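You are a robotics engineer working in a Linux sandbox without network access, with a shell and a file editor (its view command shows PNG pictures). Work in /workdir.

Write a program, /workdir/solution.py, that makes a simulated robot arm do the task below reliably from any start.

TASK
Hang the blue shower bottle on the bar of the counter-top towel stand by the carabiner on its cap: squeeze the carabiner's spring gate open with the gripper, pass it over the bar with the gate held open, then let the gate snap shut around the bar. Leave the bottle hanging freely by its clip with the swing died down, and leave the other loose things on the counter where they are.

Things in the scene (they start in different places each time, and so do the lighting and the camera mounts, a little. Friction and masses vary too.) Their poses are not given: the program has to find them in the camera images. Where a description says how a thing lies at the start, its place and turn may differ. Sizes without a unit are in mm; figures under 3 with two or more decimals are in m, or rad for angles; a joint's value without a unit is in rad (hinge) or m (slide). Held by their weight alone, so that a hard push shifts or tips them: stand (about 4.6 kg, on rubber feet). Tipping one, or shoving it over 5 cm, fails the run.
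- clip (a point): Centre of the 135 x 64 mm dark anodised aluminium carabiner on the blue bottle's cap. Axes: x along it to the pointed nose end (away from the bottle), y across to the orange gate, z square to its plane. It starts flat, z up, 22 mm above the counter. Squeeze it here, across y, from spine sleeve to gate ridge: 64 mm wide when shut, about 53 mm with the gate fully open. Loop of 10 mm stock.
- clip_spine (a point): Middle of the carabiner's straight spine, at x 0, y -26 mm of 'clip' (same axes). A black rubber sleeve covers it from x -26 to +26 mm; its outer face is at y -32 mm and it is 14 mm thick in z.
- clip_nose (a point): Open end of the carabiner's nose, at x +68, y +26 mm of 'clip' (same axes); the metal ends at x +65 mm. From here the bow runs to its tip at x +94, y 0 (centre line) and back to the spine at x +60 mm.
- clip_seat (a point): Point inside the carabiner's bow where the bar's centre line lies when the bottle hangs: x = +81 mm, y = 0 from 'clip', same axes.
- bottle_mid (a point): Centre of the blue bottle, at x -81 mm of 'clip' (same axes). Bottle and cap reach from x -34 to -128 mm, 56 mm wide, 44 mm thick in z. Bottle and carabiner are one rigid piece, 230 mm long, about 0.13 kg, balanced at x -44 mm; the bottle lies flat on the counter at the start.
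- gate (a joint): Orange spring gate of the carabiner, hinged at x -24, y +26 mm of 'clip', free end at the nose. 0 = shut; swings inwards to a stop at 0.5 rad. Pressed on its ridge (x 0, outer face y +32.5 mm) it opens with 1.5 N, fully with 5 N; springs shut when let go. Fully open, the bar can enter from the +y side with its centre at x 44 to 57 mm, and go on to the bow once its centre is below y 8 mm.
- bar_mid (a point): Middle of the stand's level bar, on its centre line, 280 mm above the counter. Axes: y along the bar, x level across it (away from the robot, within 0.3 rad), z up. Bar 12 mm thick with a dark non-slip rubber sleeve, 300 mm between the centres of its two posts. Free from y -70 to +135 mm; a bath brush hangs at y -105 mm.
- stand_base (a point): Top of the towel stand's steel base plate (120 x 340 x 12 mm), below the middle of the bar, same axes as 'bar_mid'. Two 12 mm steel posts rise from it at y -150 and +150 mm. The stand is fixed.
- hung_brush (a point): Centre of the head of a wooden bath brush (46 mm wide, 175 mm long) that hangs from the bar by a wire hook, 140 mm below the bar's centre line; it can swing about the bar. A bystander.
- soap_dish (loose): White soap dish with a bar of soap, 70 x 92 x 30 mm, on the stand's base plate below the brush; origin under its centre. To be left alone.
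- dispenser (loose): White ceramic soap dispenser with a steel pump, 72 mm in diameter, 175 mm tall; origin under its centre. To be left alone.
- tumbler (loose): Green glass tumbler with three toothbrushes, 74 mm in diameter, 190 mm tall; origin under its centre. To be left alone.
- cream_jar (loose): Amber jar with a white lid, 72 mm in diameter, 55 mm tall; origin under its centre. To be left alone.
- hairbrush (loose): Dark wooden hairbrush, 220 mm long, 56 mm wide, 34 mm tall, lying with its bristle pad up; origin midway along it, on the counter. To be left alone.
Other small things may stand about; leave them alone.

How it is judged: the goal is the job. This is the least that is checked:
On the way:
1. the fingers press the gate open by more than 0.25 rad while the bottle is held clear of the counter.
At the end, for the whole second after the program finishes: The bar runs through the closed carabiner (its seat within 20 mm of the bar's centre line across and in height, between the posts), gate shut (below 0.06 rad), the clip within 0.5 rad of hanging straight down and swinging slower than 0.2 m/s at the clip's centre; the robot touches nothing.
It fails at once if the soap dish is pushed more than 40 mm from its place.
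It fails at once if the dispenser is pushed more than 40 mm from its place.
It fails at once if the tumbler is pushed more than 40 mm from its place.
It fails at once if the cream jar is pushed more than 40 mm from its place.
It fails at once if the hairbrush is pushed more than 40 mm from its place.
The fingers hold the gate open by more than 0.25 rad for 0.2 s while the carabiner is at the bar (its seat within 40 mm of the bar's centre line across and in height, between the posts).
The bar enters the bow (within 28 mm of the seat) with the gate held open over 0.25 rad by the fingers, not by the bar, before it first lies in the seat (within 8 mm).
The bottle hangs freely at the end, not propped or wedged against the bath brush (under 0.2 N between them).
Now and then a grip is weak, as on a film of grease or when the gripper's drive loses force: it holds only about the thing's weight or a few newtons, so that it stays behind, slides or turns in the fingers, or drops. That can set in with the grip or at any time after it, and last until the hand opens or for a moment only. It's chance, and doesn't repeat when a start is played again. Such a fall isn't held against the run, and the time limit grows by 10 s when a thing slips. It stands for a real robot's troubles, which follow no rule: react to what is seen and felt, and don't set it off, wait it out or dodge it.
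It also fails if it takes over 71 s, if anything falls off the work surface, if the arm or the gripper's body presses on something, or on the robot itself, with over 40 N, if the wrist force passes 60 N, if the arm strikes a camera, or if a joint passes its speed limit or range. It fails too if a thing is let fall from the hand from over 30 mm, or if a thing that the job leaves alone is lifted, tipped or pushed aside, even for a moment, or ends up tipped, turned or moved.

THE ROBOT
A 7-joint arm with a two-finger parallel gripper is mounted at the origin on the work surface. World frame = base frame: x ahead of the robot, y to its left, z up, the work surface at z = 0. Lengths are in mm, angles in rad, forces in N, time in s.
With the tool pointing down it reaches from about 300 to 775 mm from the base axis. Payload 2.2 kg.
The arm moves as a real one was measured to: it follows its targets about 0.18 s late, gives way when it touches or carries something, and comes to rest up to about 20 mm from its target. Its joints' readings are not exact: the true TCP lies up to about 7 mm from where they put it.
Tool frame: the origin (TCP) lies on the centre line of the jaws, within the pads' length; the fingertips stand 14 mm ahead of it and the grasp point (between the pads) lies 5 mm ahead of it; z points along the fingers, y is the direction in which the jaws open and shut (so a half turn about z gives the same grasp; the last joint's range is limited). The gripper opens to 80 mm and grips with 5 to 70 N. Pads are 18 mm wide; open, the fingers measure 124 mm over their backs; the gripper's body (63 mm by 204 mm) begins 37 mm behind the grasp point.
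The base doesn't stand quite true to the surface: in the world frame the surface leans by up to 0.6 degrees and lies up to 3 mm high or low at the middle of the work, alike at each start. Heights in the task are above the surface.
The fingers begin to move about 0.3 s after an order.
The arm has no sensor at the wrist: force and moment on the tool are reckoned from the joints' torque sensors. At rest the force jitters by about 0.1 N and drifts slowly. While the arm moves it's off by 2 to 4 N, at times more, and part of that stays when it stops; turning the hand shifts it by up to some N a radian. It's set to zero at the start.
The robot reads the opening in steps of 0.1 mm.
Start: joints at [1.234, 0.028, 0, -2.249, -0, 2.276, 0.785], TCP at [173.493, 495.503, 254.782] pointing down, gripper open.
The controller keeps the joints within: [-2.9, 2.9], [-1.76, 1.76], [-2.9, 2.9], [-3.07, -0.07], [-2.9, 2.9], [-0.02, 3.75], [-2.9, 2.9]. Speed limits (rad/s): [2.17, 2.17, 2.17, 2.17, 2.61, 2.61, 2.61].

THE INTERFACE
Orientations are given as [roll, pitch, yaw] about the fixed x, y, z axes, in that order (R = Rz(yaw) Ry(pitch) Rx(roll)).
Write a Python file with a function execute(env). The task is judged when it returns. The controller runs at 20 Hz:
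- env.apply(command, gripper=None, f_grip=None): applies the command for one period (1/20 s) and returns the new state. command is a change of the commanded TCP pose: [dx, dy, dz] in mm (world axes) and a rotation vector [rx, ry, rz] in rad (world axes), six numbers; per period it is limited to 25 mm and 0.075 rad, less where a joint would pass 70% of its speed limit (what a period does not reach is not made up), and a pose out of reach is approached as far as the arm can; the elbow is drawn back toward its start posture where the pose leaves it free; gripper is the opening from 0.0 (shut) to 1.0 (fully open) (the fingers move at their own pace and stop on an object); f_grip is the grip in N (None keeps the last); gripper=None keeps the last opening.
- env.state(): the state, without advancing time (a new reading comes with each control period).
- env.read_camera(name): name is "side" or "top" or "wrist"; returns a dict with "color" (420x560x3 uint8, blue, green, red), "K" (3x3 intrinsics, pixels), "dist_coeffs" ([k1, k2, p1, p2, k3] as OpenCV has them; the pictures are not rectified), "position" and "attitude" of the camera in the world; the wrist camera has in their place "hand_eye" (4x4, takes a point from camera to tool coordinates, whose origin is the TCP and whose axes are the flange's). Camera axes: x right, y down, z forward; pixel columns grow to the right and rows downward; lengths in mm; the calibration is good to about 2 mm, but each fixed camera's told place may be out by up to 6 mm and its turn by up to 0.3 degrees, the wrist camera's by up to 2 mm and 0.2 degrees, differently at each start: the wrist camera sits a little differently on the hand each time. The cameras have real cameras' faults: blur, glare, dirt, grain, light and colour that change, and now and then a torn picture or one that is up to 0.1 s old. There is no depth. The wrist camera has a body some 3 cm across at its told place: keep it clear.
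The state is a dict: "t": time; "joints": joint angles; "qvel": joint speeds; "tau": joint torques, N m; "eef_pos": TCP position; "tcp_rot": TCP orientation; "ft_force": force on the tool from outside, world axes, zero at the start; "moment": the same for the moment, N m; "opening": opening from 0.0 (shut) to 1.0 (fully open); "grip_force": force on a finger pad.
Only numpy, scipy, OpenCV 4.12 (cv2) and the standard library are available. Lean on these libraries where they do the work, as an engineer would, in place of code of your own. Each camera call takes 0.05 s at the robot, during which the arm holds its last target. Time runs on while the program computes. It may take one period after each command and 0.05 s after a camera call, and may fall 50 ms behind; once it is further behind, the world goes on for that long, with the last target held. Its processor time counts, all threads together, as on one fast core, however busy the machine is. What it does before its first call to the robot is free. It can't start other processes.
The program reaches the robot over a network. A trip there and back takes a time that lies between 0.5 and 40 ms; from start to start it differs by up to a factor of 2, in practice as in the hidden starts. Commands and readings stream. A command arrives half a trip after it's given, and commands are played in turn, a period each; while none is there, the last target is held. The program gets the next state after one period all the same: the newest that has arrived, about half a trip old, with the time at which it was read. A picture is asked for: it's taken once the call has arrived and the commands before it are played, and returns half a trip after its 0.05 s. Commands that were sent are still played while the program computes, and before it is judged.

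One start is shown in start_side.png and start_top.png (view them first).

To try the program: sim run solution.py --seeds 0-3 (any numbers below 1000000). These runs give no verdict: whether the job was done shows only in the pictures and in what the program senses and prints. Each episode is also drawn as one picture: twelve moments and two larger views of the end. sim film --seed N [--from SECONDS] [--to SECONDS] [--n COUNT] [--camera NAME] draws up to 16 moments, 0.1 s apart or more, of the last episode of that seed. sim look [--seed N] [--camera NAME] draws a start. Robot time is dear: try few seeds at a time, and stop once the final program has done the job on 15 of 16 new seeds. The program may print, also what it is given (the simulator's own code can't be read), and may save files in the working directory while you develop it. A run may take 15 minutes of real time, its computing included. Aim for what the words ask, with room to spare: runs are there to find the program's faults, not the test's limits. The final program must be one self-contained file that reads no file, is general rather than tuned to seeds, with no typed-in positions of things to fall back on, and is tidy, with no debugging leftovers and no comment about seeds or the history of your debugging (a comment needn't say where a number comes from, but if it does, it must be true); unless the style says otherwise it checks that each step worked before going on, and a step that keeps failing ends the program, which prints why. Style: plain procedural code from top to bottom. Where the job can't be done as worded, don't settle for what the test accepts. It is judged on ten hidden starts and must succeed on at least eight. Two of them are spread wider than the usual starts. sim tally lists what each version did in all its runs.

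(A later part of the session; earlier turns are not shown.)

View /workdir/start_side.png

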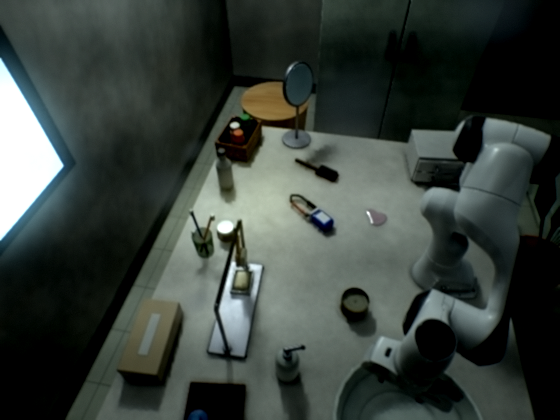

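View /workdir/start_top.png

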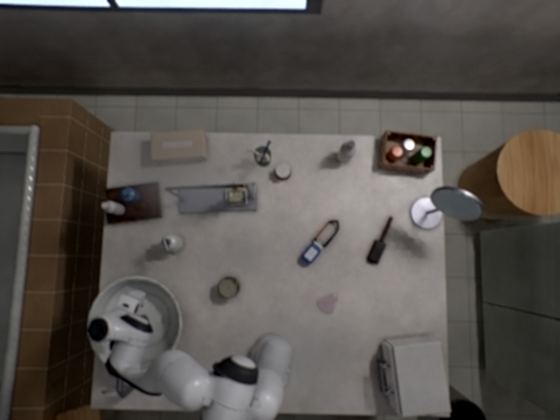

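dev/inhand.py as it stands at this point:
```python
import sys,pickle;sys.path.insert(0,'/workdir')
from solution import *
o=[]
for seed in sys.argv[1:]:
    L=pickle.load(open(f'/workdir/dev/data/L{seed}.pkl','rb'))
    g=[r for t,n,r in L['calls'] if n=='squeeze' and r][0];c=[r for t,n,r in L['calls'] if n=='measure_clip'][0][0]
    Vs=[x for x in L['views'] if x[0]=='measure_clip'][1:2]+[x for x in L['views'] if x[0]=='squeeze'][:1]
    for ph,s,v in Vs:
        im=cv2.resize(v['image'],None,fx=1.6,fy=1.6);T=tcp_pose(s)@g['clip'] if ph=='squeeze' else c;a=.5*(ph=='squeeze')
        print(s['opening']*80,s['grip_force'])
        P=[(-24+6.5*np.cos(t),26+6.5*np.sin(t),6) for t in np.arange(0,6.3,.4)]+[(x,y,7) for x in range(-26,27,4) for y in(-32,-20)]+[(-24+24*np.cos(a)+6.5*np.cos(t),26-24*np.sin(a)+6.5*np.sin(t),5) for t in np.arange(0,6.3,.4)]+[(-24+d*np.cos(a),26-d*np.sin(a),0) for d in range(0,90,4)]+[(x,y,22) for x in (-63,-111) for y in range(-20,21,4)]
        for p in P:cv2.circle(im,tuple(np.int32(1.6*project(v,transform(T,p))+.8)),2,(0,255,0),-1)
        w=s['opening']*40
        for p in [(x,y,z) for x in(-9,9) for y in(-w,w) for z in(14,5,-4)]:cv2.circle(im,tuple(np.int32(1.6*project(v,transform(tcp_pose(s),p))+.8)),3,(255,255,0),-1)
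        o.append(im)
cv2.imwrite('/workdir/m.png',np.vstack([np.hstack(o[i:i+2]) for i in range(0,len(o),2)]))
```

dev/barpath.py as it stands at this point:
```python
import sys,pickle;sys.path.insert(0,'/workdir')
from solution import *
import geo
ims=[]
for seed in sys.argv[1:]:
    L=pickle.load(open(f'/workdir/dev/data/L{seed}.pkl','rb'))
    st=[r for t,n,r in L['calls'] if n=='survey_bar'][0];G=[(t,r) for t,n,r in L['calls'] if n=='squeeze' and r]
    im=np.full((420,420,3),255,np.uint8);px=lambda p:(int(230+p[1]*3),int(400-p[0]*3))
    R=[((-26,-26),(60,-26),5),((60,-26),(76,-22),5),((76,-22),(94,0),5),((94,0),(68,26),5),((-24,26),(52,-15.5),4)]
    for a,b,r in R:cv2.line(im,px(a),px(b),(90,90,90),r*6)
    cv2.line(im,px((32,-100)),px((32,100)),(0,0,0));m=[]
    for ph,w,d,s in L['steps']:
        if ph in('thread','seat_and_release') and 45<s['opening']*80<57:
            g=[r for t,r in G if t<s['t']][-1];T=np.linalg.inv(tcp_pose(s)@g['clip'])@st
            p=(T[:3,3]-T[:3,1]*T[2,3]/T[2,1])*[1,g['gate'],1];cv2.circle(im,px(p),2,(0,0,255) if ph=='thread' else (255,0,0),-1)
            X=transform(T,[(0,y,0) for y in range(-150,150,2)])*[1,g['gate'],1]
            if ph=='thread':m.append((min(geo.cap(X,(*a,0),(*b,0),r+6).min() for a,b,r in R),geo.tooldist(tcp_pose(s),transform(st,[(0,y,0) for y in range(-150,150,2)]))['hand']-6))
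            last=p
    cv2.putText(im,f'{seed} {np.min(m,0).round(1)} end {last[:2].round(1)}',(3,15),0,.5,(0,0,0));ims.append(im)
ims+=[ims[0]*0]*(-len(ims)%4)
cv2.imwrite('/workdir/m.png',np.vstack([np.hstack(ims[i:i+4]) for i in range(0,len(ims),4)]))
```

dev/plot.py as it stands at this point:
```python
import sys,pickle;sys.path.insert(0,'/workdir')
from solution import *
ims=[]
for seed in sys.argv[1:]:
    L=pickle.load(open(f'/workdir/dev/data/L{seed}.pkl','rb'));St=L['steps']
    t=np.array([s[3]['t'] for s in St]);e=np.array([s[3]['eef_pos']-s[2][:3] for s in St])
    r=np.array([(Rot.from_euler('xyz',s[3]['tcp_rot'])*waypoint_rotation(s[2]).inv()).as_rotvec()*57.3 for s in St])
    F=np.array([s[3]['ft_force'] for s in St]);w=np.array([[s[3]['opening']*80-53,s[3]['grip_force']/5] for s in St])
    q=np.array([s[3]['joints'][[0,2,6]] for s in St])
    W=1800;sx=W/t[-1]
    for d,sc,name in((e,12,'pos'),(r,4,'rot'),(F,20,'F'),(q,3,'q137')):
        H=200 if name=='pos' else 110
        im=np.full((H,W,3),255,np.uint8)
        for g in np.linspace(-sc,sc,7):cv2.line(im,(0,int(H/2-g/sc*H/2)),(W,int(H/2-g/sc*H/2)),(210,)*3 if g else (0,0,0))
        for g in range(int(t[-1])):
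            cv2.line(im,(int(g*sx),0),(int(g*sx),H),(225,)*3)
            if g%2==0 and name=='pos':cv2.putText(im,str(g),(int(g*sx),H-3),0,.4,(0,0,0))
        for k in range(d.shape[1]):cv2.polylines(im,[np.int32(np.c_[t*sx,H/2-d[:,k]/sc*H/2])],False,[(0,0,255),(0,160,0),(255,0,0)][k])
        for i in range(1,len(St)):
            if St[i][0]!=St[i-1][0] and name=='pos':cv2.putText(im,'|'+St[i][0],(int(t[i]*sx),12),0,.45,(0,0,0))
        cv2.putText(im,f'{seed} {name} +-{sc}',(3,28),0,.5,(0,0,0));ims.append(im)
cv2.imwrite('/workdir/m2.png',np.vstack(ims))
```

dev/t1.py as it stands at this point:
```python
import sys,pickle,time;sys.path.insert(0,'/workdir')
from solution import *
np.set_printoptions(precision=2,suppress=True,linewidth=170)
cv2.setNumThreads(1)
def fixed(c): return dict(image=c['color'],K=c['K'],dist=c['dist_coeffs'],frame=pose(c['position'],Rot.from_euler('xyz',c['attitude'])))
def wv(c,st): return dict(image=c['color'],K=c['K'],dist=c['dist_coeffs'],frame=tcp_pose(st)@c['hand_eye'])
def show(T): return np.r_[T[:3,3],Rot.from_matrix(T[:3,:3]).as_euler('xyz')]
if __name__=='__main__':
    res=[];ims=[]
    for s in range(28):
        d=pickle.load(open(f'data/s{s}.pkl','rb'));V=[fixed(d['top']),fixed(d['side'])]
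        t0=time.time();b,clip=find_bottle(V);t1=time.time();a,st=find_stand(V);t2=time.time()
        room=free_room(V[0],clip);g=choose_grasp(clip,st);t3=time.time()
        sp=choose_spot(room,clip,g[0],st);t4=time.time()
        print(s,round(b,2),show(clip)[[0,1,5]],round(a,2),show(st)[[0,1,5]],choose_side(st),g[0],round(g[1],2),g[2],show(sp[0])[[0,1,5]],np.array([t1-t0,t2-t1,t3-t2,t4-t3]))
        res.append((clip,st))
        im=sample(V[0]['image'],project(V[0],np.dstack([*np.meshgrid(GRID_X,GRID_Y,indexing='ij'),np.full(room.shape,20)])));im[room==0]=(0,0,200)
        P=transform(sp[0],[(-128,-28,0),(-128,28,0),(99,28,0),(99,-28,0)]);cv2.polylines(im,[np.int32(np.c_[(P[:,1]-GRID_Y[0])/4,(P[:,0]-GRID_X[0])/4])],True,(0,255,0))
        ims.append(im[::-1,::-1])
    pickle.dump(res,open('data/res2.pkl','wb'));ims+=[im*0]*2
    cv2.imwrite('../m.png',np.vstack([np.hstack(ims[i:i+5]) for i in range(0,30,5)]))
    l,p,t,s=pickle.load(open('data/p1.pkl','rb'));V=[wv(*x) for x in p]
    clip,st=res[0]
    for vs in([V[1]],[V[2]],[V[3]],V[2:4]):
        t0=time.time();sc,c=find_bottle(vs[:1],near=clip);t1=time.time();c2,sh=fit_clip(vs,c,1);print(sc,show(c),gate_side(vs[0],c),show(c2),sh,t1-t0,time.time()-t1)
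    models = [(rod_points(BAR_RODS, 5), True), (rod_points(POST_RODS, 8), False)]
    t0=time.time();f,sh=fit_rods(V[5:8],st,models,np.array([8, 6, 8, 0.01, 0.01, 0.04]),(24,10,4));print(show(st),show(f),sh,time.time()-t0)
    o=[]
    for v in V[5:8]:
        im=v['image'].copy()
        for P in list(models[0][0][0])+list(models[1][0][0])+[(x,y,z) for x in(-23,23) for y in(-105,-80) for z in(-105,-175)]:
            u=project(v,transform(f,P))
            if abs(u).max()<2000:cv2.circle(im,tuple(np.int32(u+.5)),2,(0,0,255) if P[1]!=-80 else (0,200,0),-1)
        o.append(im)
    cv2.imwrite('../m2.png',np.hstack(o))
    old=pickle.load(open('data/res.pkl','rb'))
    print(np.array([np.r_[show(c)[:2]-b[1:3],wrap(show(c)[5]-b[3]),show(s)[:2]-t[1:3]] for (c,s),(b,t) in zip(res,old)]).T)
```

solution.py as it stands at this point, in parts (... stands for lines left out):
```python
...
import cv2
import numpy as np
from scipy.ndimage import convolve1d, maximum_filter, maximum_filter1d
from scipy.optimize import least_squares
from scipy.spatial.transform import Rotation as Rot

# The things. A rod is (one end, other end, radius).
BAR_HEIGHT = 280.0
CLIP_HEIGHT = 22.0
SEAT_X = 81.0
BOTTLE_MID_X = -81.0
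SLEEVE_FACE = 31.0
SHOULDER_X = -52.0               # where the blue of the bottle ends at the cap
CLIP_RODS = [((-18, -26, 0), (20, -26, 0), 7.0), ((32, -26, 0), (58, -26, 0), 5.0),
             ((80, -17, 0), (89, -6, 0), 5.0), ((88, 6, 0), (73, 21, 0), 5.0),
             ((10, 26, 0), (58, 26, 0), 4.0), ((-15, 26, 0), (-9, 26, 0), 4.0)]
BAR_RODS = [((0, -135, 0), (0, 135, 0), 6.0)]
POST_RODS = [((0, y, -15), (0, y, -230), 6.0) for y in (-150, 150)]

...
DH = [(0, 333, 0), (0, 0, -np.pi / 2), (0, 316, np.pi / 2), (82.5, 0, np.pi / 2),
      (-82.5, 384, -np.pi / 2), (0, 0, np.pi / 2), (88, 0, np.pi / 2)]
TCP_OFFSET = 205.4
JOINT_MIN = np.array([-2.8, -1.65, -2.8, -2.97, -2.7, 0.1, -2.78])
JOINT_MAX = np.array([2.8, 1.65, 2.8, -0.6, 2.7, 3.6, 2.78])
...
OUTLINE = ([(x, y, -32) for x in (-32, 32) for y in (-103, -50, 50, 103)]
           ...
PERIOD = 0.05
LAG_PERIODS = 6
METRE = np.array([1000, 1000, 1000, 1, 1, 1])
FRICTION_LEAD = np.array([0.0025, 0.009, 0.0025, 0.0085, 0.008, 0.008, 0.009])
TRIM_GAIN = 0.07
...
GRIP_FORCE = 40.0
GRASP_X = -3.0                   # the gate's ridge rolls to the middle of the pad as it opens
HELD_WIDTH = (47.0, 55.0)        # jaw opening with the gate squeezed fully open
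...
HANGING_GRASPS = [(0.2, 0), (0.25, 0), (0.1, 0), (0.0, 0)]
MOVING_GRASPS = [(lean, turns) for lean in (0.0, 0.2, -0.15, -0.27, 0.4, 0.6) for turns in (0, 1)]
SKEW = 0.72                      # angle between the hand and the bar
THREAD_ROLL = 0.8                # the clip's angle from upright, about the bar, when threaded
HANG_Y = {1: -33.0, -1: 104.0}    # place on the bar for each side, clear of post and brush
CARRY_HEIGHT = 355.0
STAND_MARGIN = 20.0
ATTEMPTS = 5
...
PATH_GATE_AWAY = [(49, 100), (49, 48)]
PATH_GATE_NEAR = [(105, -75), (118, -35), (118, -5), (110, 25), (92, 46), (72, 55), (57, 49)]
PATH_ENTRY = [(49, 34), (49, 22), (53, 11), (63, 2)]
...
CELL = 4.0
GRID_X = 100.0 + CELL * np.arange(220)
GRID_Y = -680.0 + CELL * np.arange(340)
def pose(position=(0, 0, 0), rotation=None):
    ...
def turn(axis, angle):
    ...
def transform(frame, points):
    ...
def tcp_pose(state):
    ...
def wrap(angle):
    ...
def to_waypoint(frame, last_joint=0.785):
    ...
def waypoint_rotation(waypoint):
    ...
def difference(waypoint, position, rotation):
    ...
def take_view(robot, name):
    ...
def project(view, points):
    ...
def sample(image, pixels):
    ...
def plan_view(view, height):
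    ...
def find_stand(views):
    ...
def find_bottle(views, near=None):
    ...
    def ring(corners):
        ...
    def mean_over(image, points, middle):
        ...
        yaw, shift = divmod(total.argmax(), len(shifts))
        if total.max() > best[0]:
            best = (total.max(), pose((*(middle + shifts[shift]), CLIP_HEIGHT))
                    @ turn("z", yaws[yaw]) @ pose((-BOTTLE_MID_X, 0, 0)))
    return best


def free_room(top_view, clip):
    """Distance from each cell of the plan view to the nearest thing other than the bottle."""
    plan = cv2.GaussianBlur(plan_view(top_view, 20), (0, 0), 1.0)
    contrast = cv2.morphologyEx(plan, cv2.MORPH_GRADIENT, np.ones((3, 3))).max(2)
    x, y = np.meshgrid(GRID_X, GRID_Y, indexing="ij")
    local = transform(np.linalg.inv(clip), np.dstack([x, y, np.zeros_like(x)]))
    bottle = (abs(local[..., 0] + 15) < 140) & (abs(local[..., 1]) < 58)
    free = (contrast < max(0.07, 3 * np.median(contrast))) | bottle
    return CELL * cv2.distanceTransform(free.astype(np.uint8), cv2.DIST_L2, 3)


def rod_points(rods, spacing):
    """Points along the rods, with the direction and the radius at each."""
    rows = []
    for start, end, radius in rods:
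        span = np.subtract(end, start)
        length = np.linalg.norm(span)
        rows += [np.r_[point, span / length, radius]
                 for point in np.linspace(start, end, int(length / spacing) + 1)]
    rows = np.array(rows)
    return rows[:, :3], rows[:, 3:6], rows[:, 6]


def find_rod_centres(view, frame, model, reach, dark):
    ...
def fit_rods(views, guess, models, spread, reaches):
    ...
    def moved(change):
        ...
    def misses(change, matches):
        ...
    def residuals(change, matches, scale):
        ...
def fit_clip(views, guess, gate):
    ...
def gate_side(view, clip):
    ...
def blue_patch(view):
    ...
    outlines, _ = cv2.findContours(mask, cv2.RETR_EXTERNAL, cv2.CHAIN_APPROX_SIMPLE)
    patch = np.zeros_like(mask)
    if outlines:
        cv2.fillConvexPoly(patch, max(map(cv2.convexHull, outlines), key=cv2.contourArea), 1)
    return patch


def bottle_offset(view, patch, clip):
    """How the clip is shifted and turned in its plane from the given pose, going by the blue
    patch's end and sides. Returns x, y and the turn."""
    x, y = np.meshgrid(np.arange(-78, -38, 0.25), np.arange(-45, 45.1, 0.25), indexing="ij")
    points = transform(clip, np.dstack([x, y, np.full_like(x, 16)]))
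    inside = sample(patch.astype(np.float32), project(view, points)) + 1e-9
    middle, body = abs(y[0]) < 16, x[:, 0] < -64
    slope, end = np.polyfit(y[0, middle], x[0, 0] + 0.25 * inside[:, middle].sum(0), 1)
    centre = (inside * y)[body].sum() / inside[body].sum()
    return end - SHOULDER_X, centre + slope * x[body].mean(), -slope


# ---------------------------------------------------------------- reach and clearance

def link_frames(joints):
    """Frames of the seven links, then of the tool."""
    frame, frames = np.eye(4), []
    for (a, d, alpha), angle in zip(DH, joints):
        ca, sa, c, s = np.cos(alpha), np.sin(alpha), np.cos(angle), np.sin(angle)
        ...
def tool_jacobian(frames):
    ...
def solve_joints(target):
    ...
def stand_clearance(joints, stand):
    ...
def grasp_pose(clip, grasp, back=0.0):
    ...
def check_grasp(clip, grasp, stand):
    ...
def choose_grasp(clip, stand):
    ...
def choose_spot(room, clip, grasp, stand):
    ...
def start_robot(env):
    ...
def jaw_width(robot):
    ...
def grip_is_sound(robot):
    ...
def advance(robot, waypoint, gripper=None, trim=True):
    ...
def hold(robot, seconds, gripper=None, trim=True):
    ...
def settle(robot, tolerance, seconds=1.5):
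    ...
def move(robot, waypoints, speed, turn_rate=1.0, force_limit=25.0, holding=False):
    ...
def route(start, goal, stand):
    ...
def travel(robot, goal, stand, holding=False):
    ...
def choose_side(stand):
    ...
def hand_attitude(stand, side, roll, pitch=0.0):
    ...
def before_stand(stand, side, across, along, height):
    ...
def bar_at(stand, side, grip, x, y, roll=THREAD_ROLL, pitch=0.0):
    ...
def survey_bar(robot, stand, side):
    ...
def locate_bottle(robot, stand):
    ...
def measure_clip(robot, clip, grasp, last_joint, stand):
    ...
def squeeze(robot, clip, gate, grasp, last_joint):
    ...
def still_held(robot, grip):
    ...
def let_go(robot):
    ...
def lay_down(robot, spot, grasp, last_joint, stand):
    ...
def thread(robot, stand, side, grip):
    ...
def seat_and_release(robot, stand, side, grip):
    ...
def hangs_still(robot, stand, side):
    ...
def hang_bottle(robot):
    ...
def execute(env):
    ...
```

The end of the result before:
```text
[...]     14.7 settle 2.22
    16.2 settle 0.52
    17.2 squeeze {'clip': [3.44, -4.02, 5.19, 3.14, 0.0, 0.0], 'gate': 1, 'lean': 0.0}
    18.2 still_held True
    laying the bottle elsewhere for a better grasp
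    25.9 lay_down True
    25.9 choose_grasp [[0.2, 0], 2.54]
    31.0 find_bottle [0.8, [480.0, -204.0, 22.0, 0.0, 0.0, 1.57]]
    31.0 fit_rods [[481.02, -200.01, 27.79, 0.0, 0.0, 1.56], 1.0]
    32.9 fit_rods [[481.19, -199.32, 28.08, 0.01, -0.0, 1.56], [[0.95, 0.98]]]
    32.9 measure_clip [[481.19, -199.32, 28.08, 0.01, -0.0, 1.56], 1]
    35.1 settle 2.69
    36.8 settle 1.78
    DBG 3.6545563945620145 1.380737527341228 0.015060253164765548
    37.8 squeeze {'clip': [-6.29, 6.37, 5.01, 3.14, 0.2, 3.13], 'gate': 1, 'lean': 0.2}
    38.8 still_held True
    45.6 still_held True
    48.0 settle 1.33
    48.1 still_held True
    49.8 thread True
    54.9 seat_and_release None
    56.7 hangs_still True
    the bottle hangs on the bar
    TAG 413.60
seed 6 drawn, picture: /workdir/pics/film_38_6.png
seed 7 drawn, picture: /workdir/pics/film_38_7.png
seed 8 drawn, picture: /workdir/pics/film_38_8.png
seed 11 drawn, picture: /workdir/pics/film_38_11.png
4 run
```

```bash
cd /workdir/dev; python3 inhand.py 7 8; cp ../m.png ../m3.png; python3 barpath.py 7 8 11; python3 plot.py 7 8
```

View /workdir/m3.png

View /workdir/m.png

View /workdir/m2.png

```text
80.04968944099377 0.0
51.27950310559005 39.76634712787927
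80.04968944099377 0.0
52.47204968944098 36.19278962883982
```

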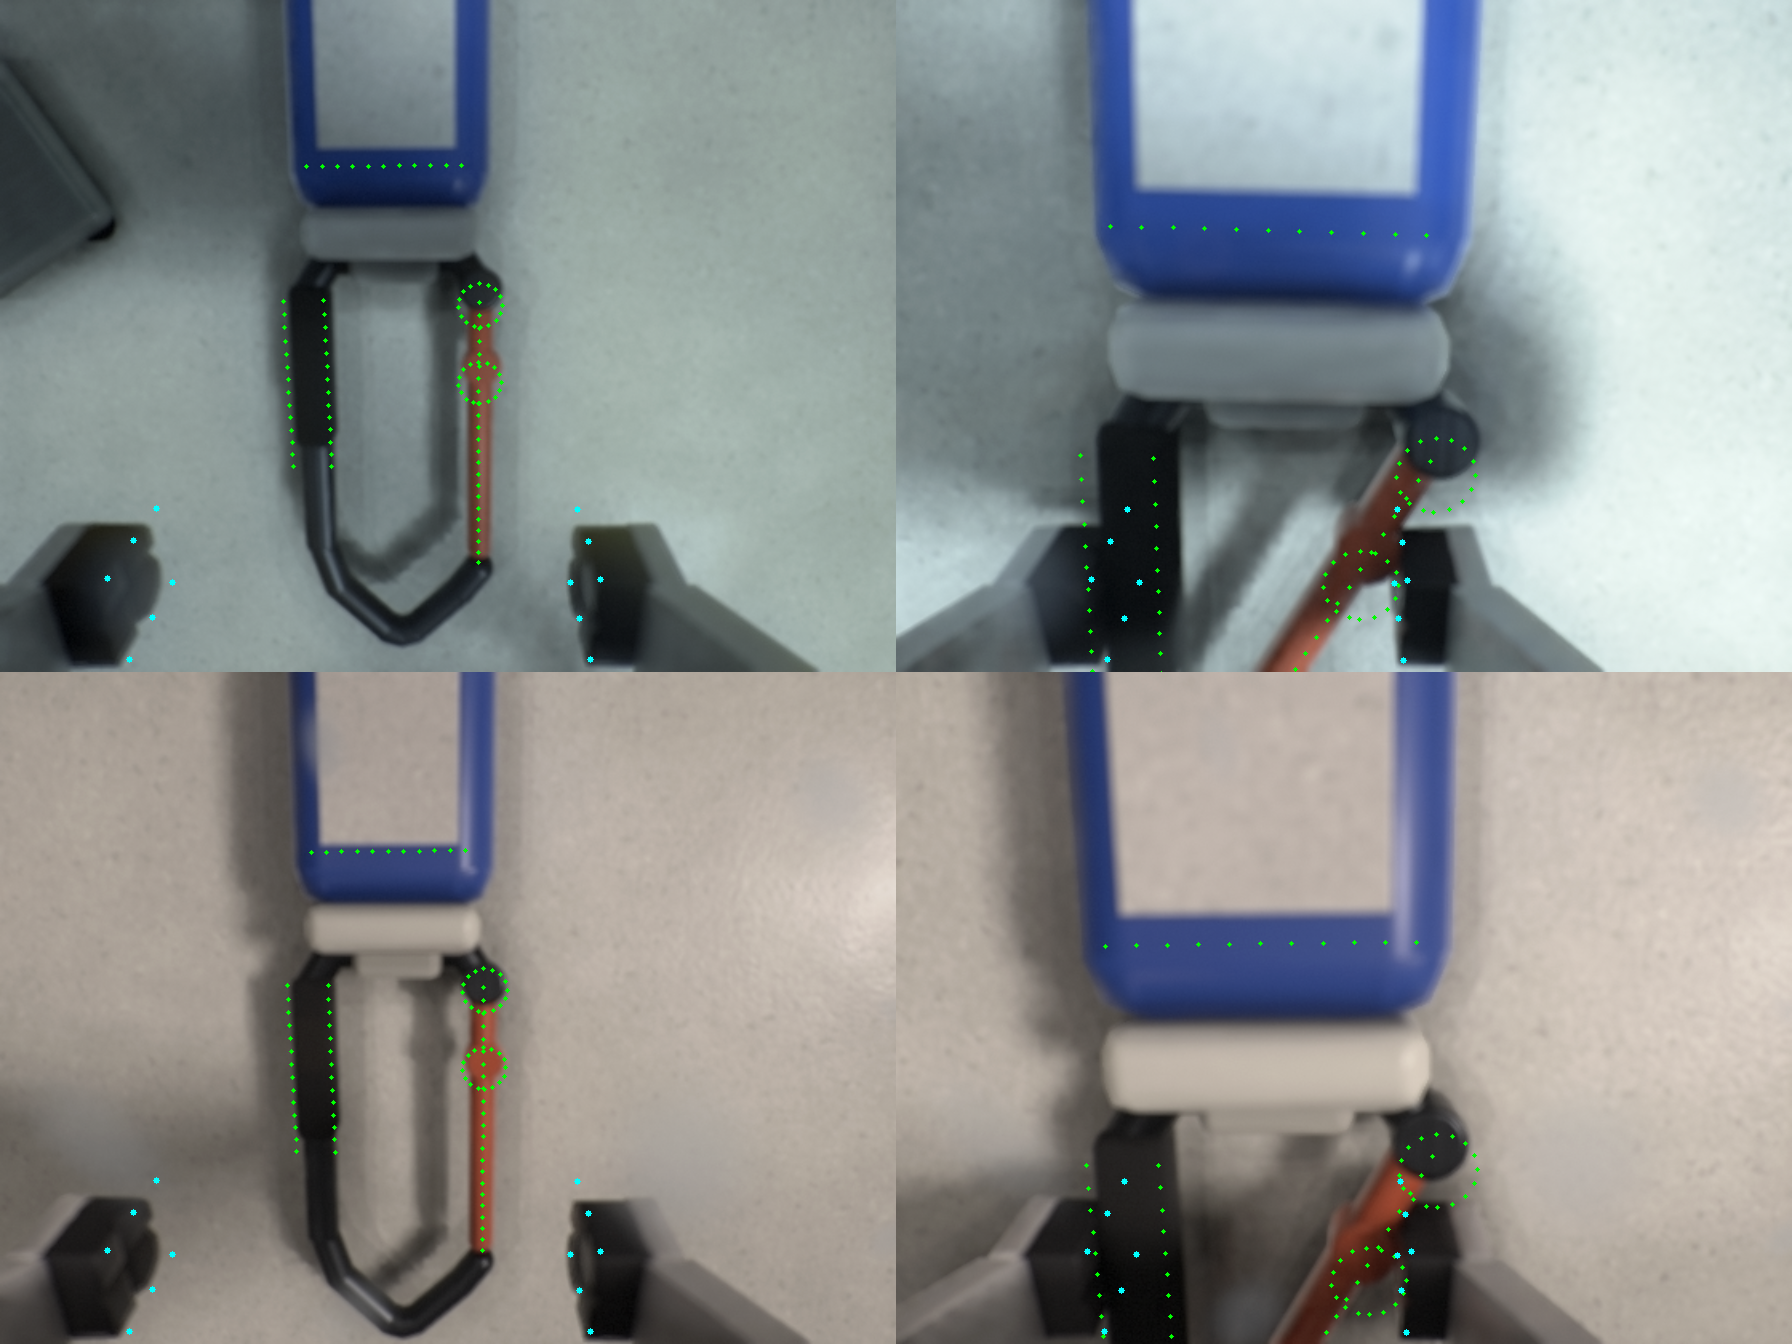

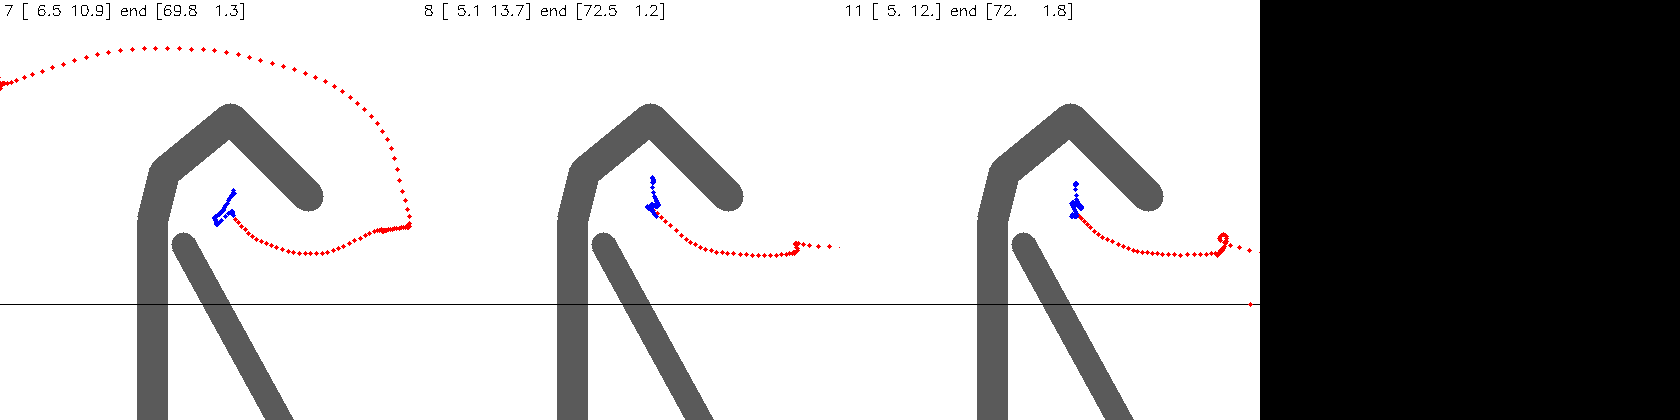

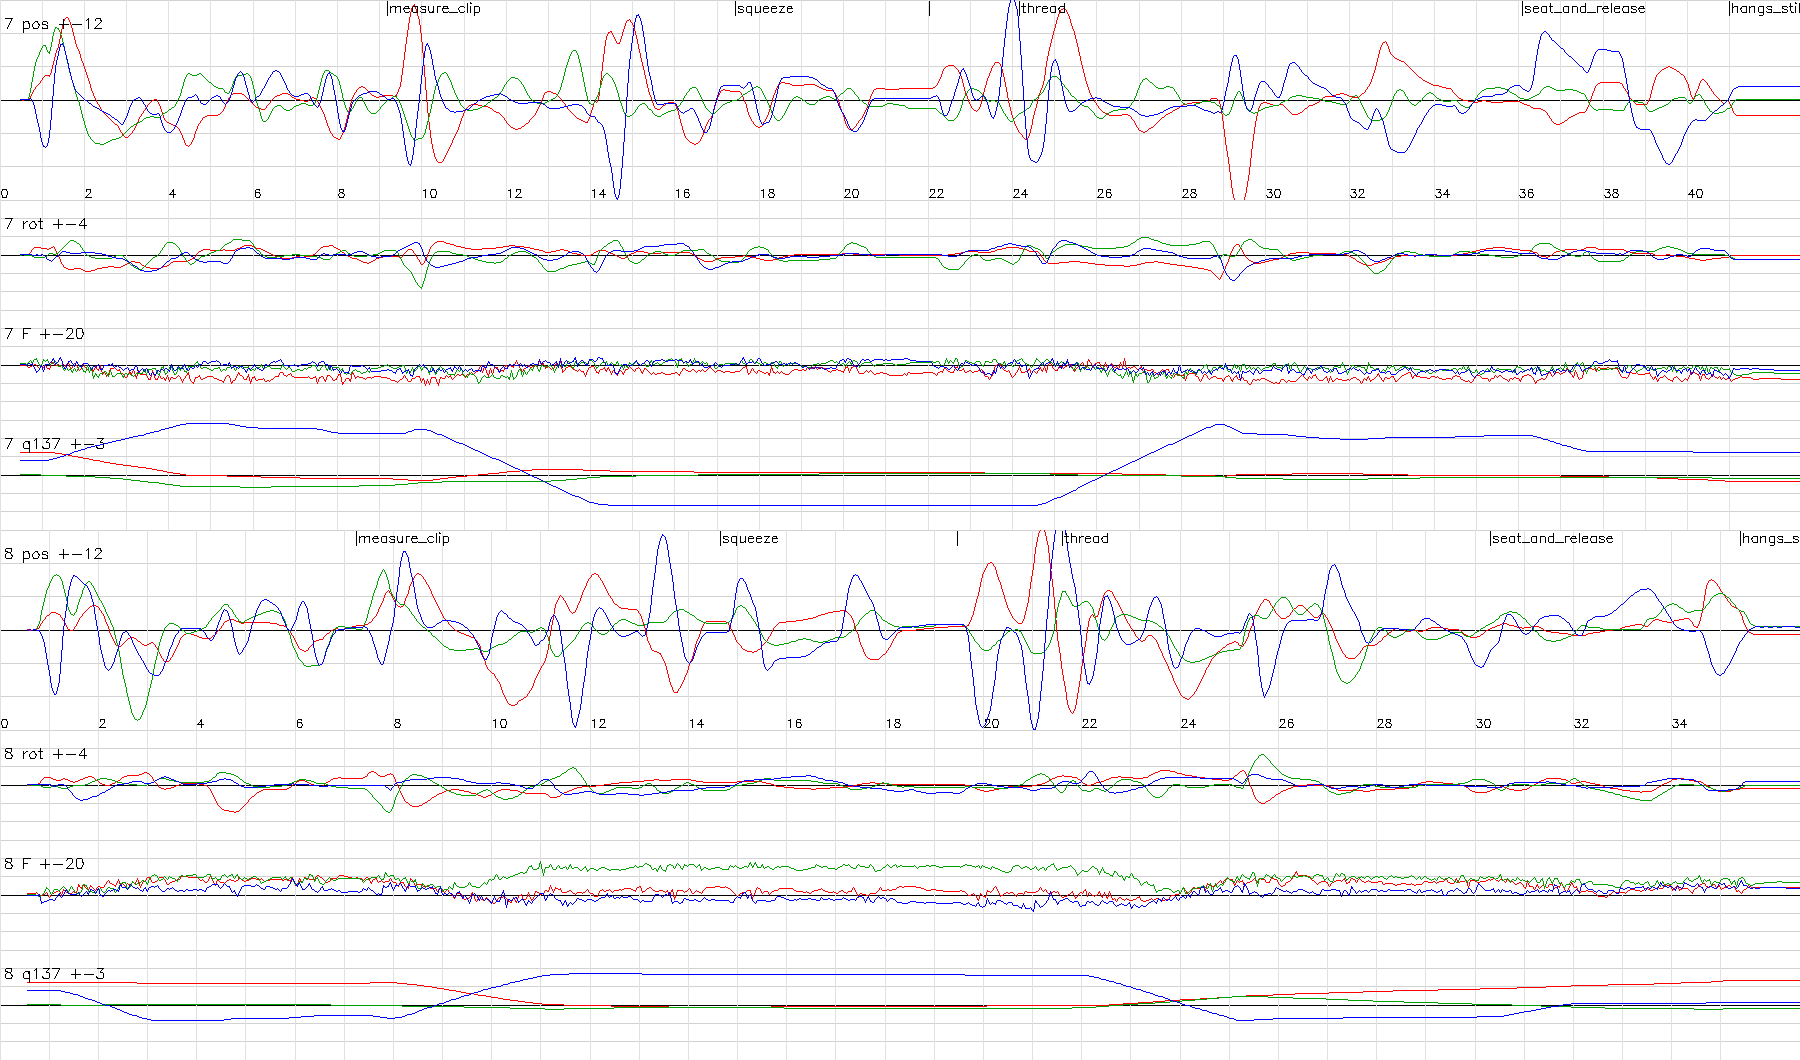

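```bash
cd /workdir; python3 - <<'E'
s=open('solution.py').read()
def rep(a,b):
    global s
    assert a in s,a
    s=s.replace(a,b)
def between(a,b,new):
    global s
    i=s.index(a);j=s.index(b,i);s=s[:i]+new+s[j:]
rep("SHOULDER_X = -52.0","SHOULDER_X = -48.0")
between("def bottle_offset","# ---------------------------------------------------------------- reach",'''def shoulder_x(view, patch, clip):
    """Where along the clip's x axis the blue patch ends."""
    x, y = np.meshgrid(np.arange(-75, -30, 0.25), np.arange(-14, 15, 2.0))
    points = transform(clip, np.dstack([x, y, np.full_like(x, 16)]))
    return x[0, 0] + np.ptp(x) * sample(patch.astype(np.float32), project(view, points)).mean()


''')
between("def free_room","def rod_points",'''def map_counter(views, clip):
    """What stands about besides the bottle.

    Returns each plan cell's distance to the nearest thing, and points on top of the tall things:
    those that both cameras see at the same place high above the counter.
    """
    def busy(view, height):
        plan = cv2.GaussianBlur(plan_view(view, height), (0, 0), 1.0)
        contrast = cv2.morphologyEx(plan, cv2.MORPH_GRADIENT, np.ones((3, 3))).max(2)
        return contrast > max(0.07, 3 * np.median(contrast))

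    x, y = np.meshgrid(GRID_X, GRID_Y, indexing="ij")
    cells = np.dstack([x, y, np.full_like(x, TALL_HEIGHT)])
    local = transform(np.linalg.inv(clip), cells)
    bottle = (abs(local[..., 0] + 15) < 140) & (abs(local[..., 1]) < 58)
    room = CELL * cv2.distanceTransform(np.uint8(~busy(views[0], 20) | bottle), cv2.DIST_L2, 3)
    tall = busy(views[0], TALL_HEIGHT - 15) & busy(views[1], TALL_HEIGHT - 15) & ~bottle
    tall = cv2.erode(np.uint8(tall), np.ones((5, 5))) > 0
    return room, cells[::2, ::2][tall[::2, ::2]]


''')
rep("CLIP_HEIGHT = 22.0\n","CLIP_HEIGHT = 22.0\nTALL_HEIGHT = 180.0\n")
open('solution.py','w').write(s)
E
cd dev; cat > t2.py <<'E'
from t1 import *
R=pickle.load(open('data/res2.pkl','rb'));ims=[]
for s in range(28):
    d=pickle.load(open(f'data/s{s}.pkl','rb'));V=[fixed(d['top']),fixed(d['side'])];clip,st=R[s]
    room,tall=map_counter(V,clip)
    im=sample(V[0]['image'],project(V[0],np.dstack([*np.meshgrid(GRID_X,GRID_Y,indexing='ij'),np.full(room.shape,165)])))
    for P in tall: cv2.circle(im,(int((P[1]-GRID_Y[0])/4),int((P[0]-GRID_X[0])/4)),1,(0,0,255),-1)
    g,_=choose_grasp(clip,st);F=link_frames(solve_joints(grasp_pose(clip,g)))
    P=transform(F[4],[(0,-50,0),(0,130,0)]);Q=transform(F[7],[(0,-103,-50),(0,103,-50)])
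    for X in(P,Q):cv2.polylines(im,[np.int32(np.c_[(X[:,1]-GRID_Y[0])/4,(X[:,0]-GRID_X[0])/4])],True,(0,255,0),2)
    im=im[::-1,::-1].copy();cv2.putText(im,f'{s} {P[:,2].round()-50}',(100,210),0,.5,(255,0,0));ims.append(im)
ims+=[im*0]*2
cv2.imwrite('../m.png',np.vstack([np.hstack(ims[i:i+5]) for i in range(0,30,5)]))
E
python3 t2.py
```

View /workdir/m.png

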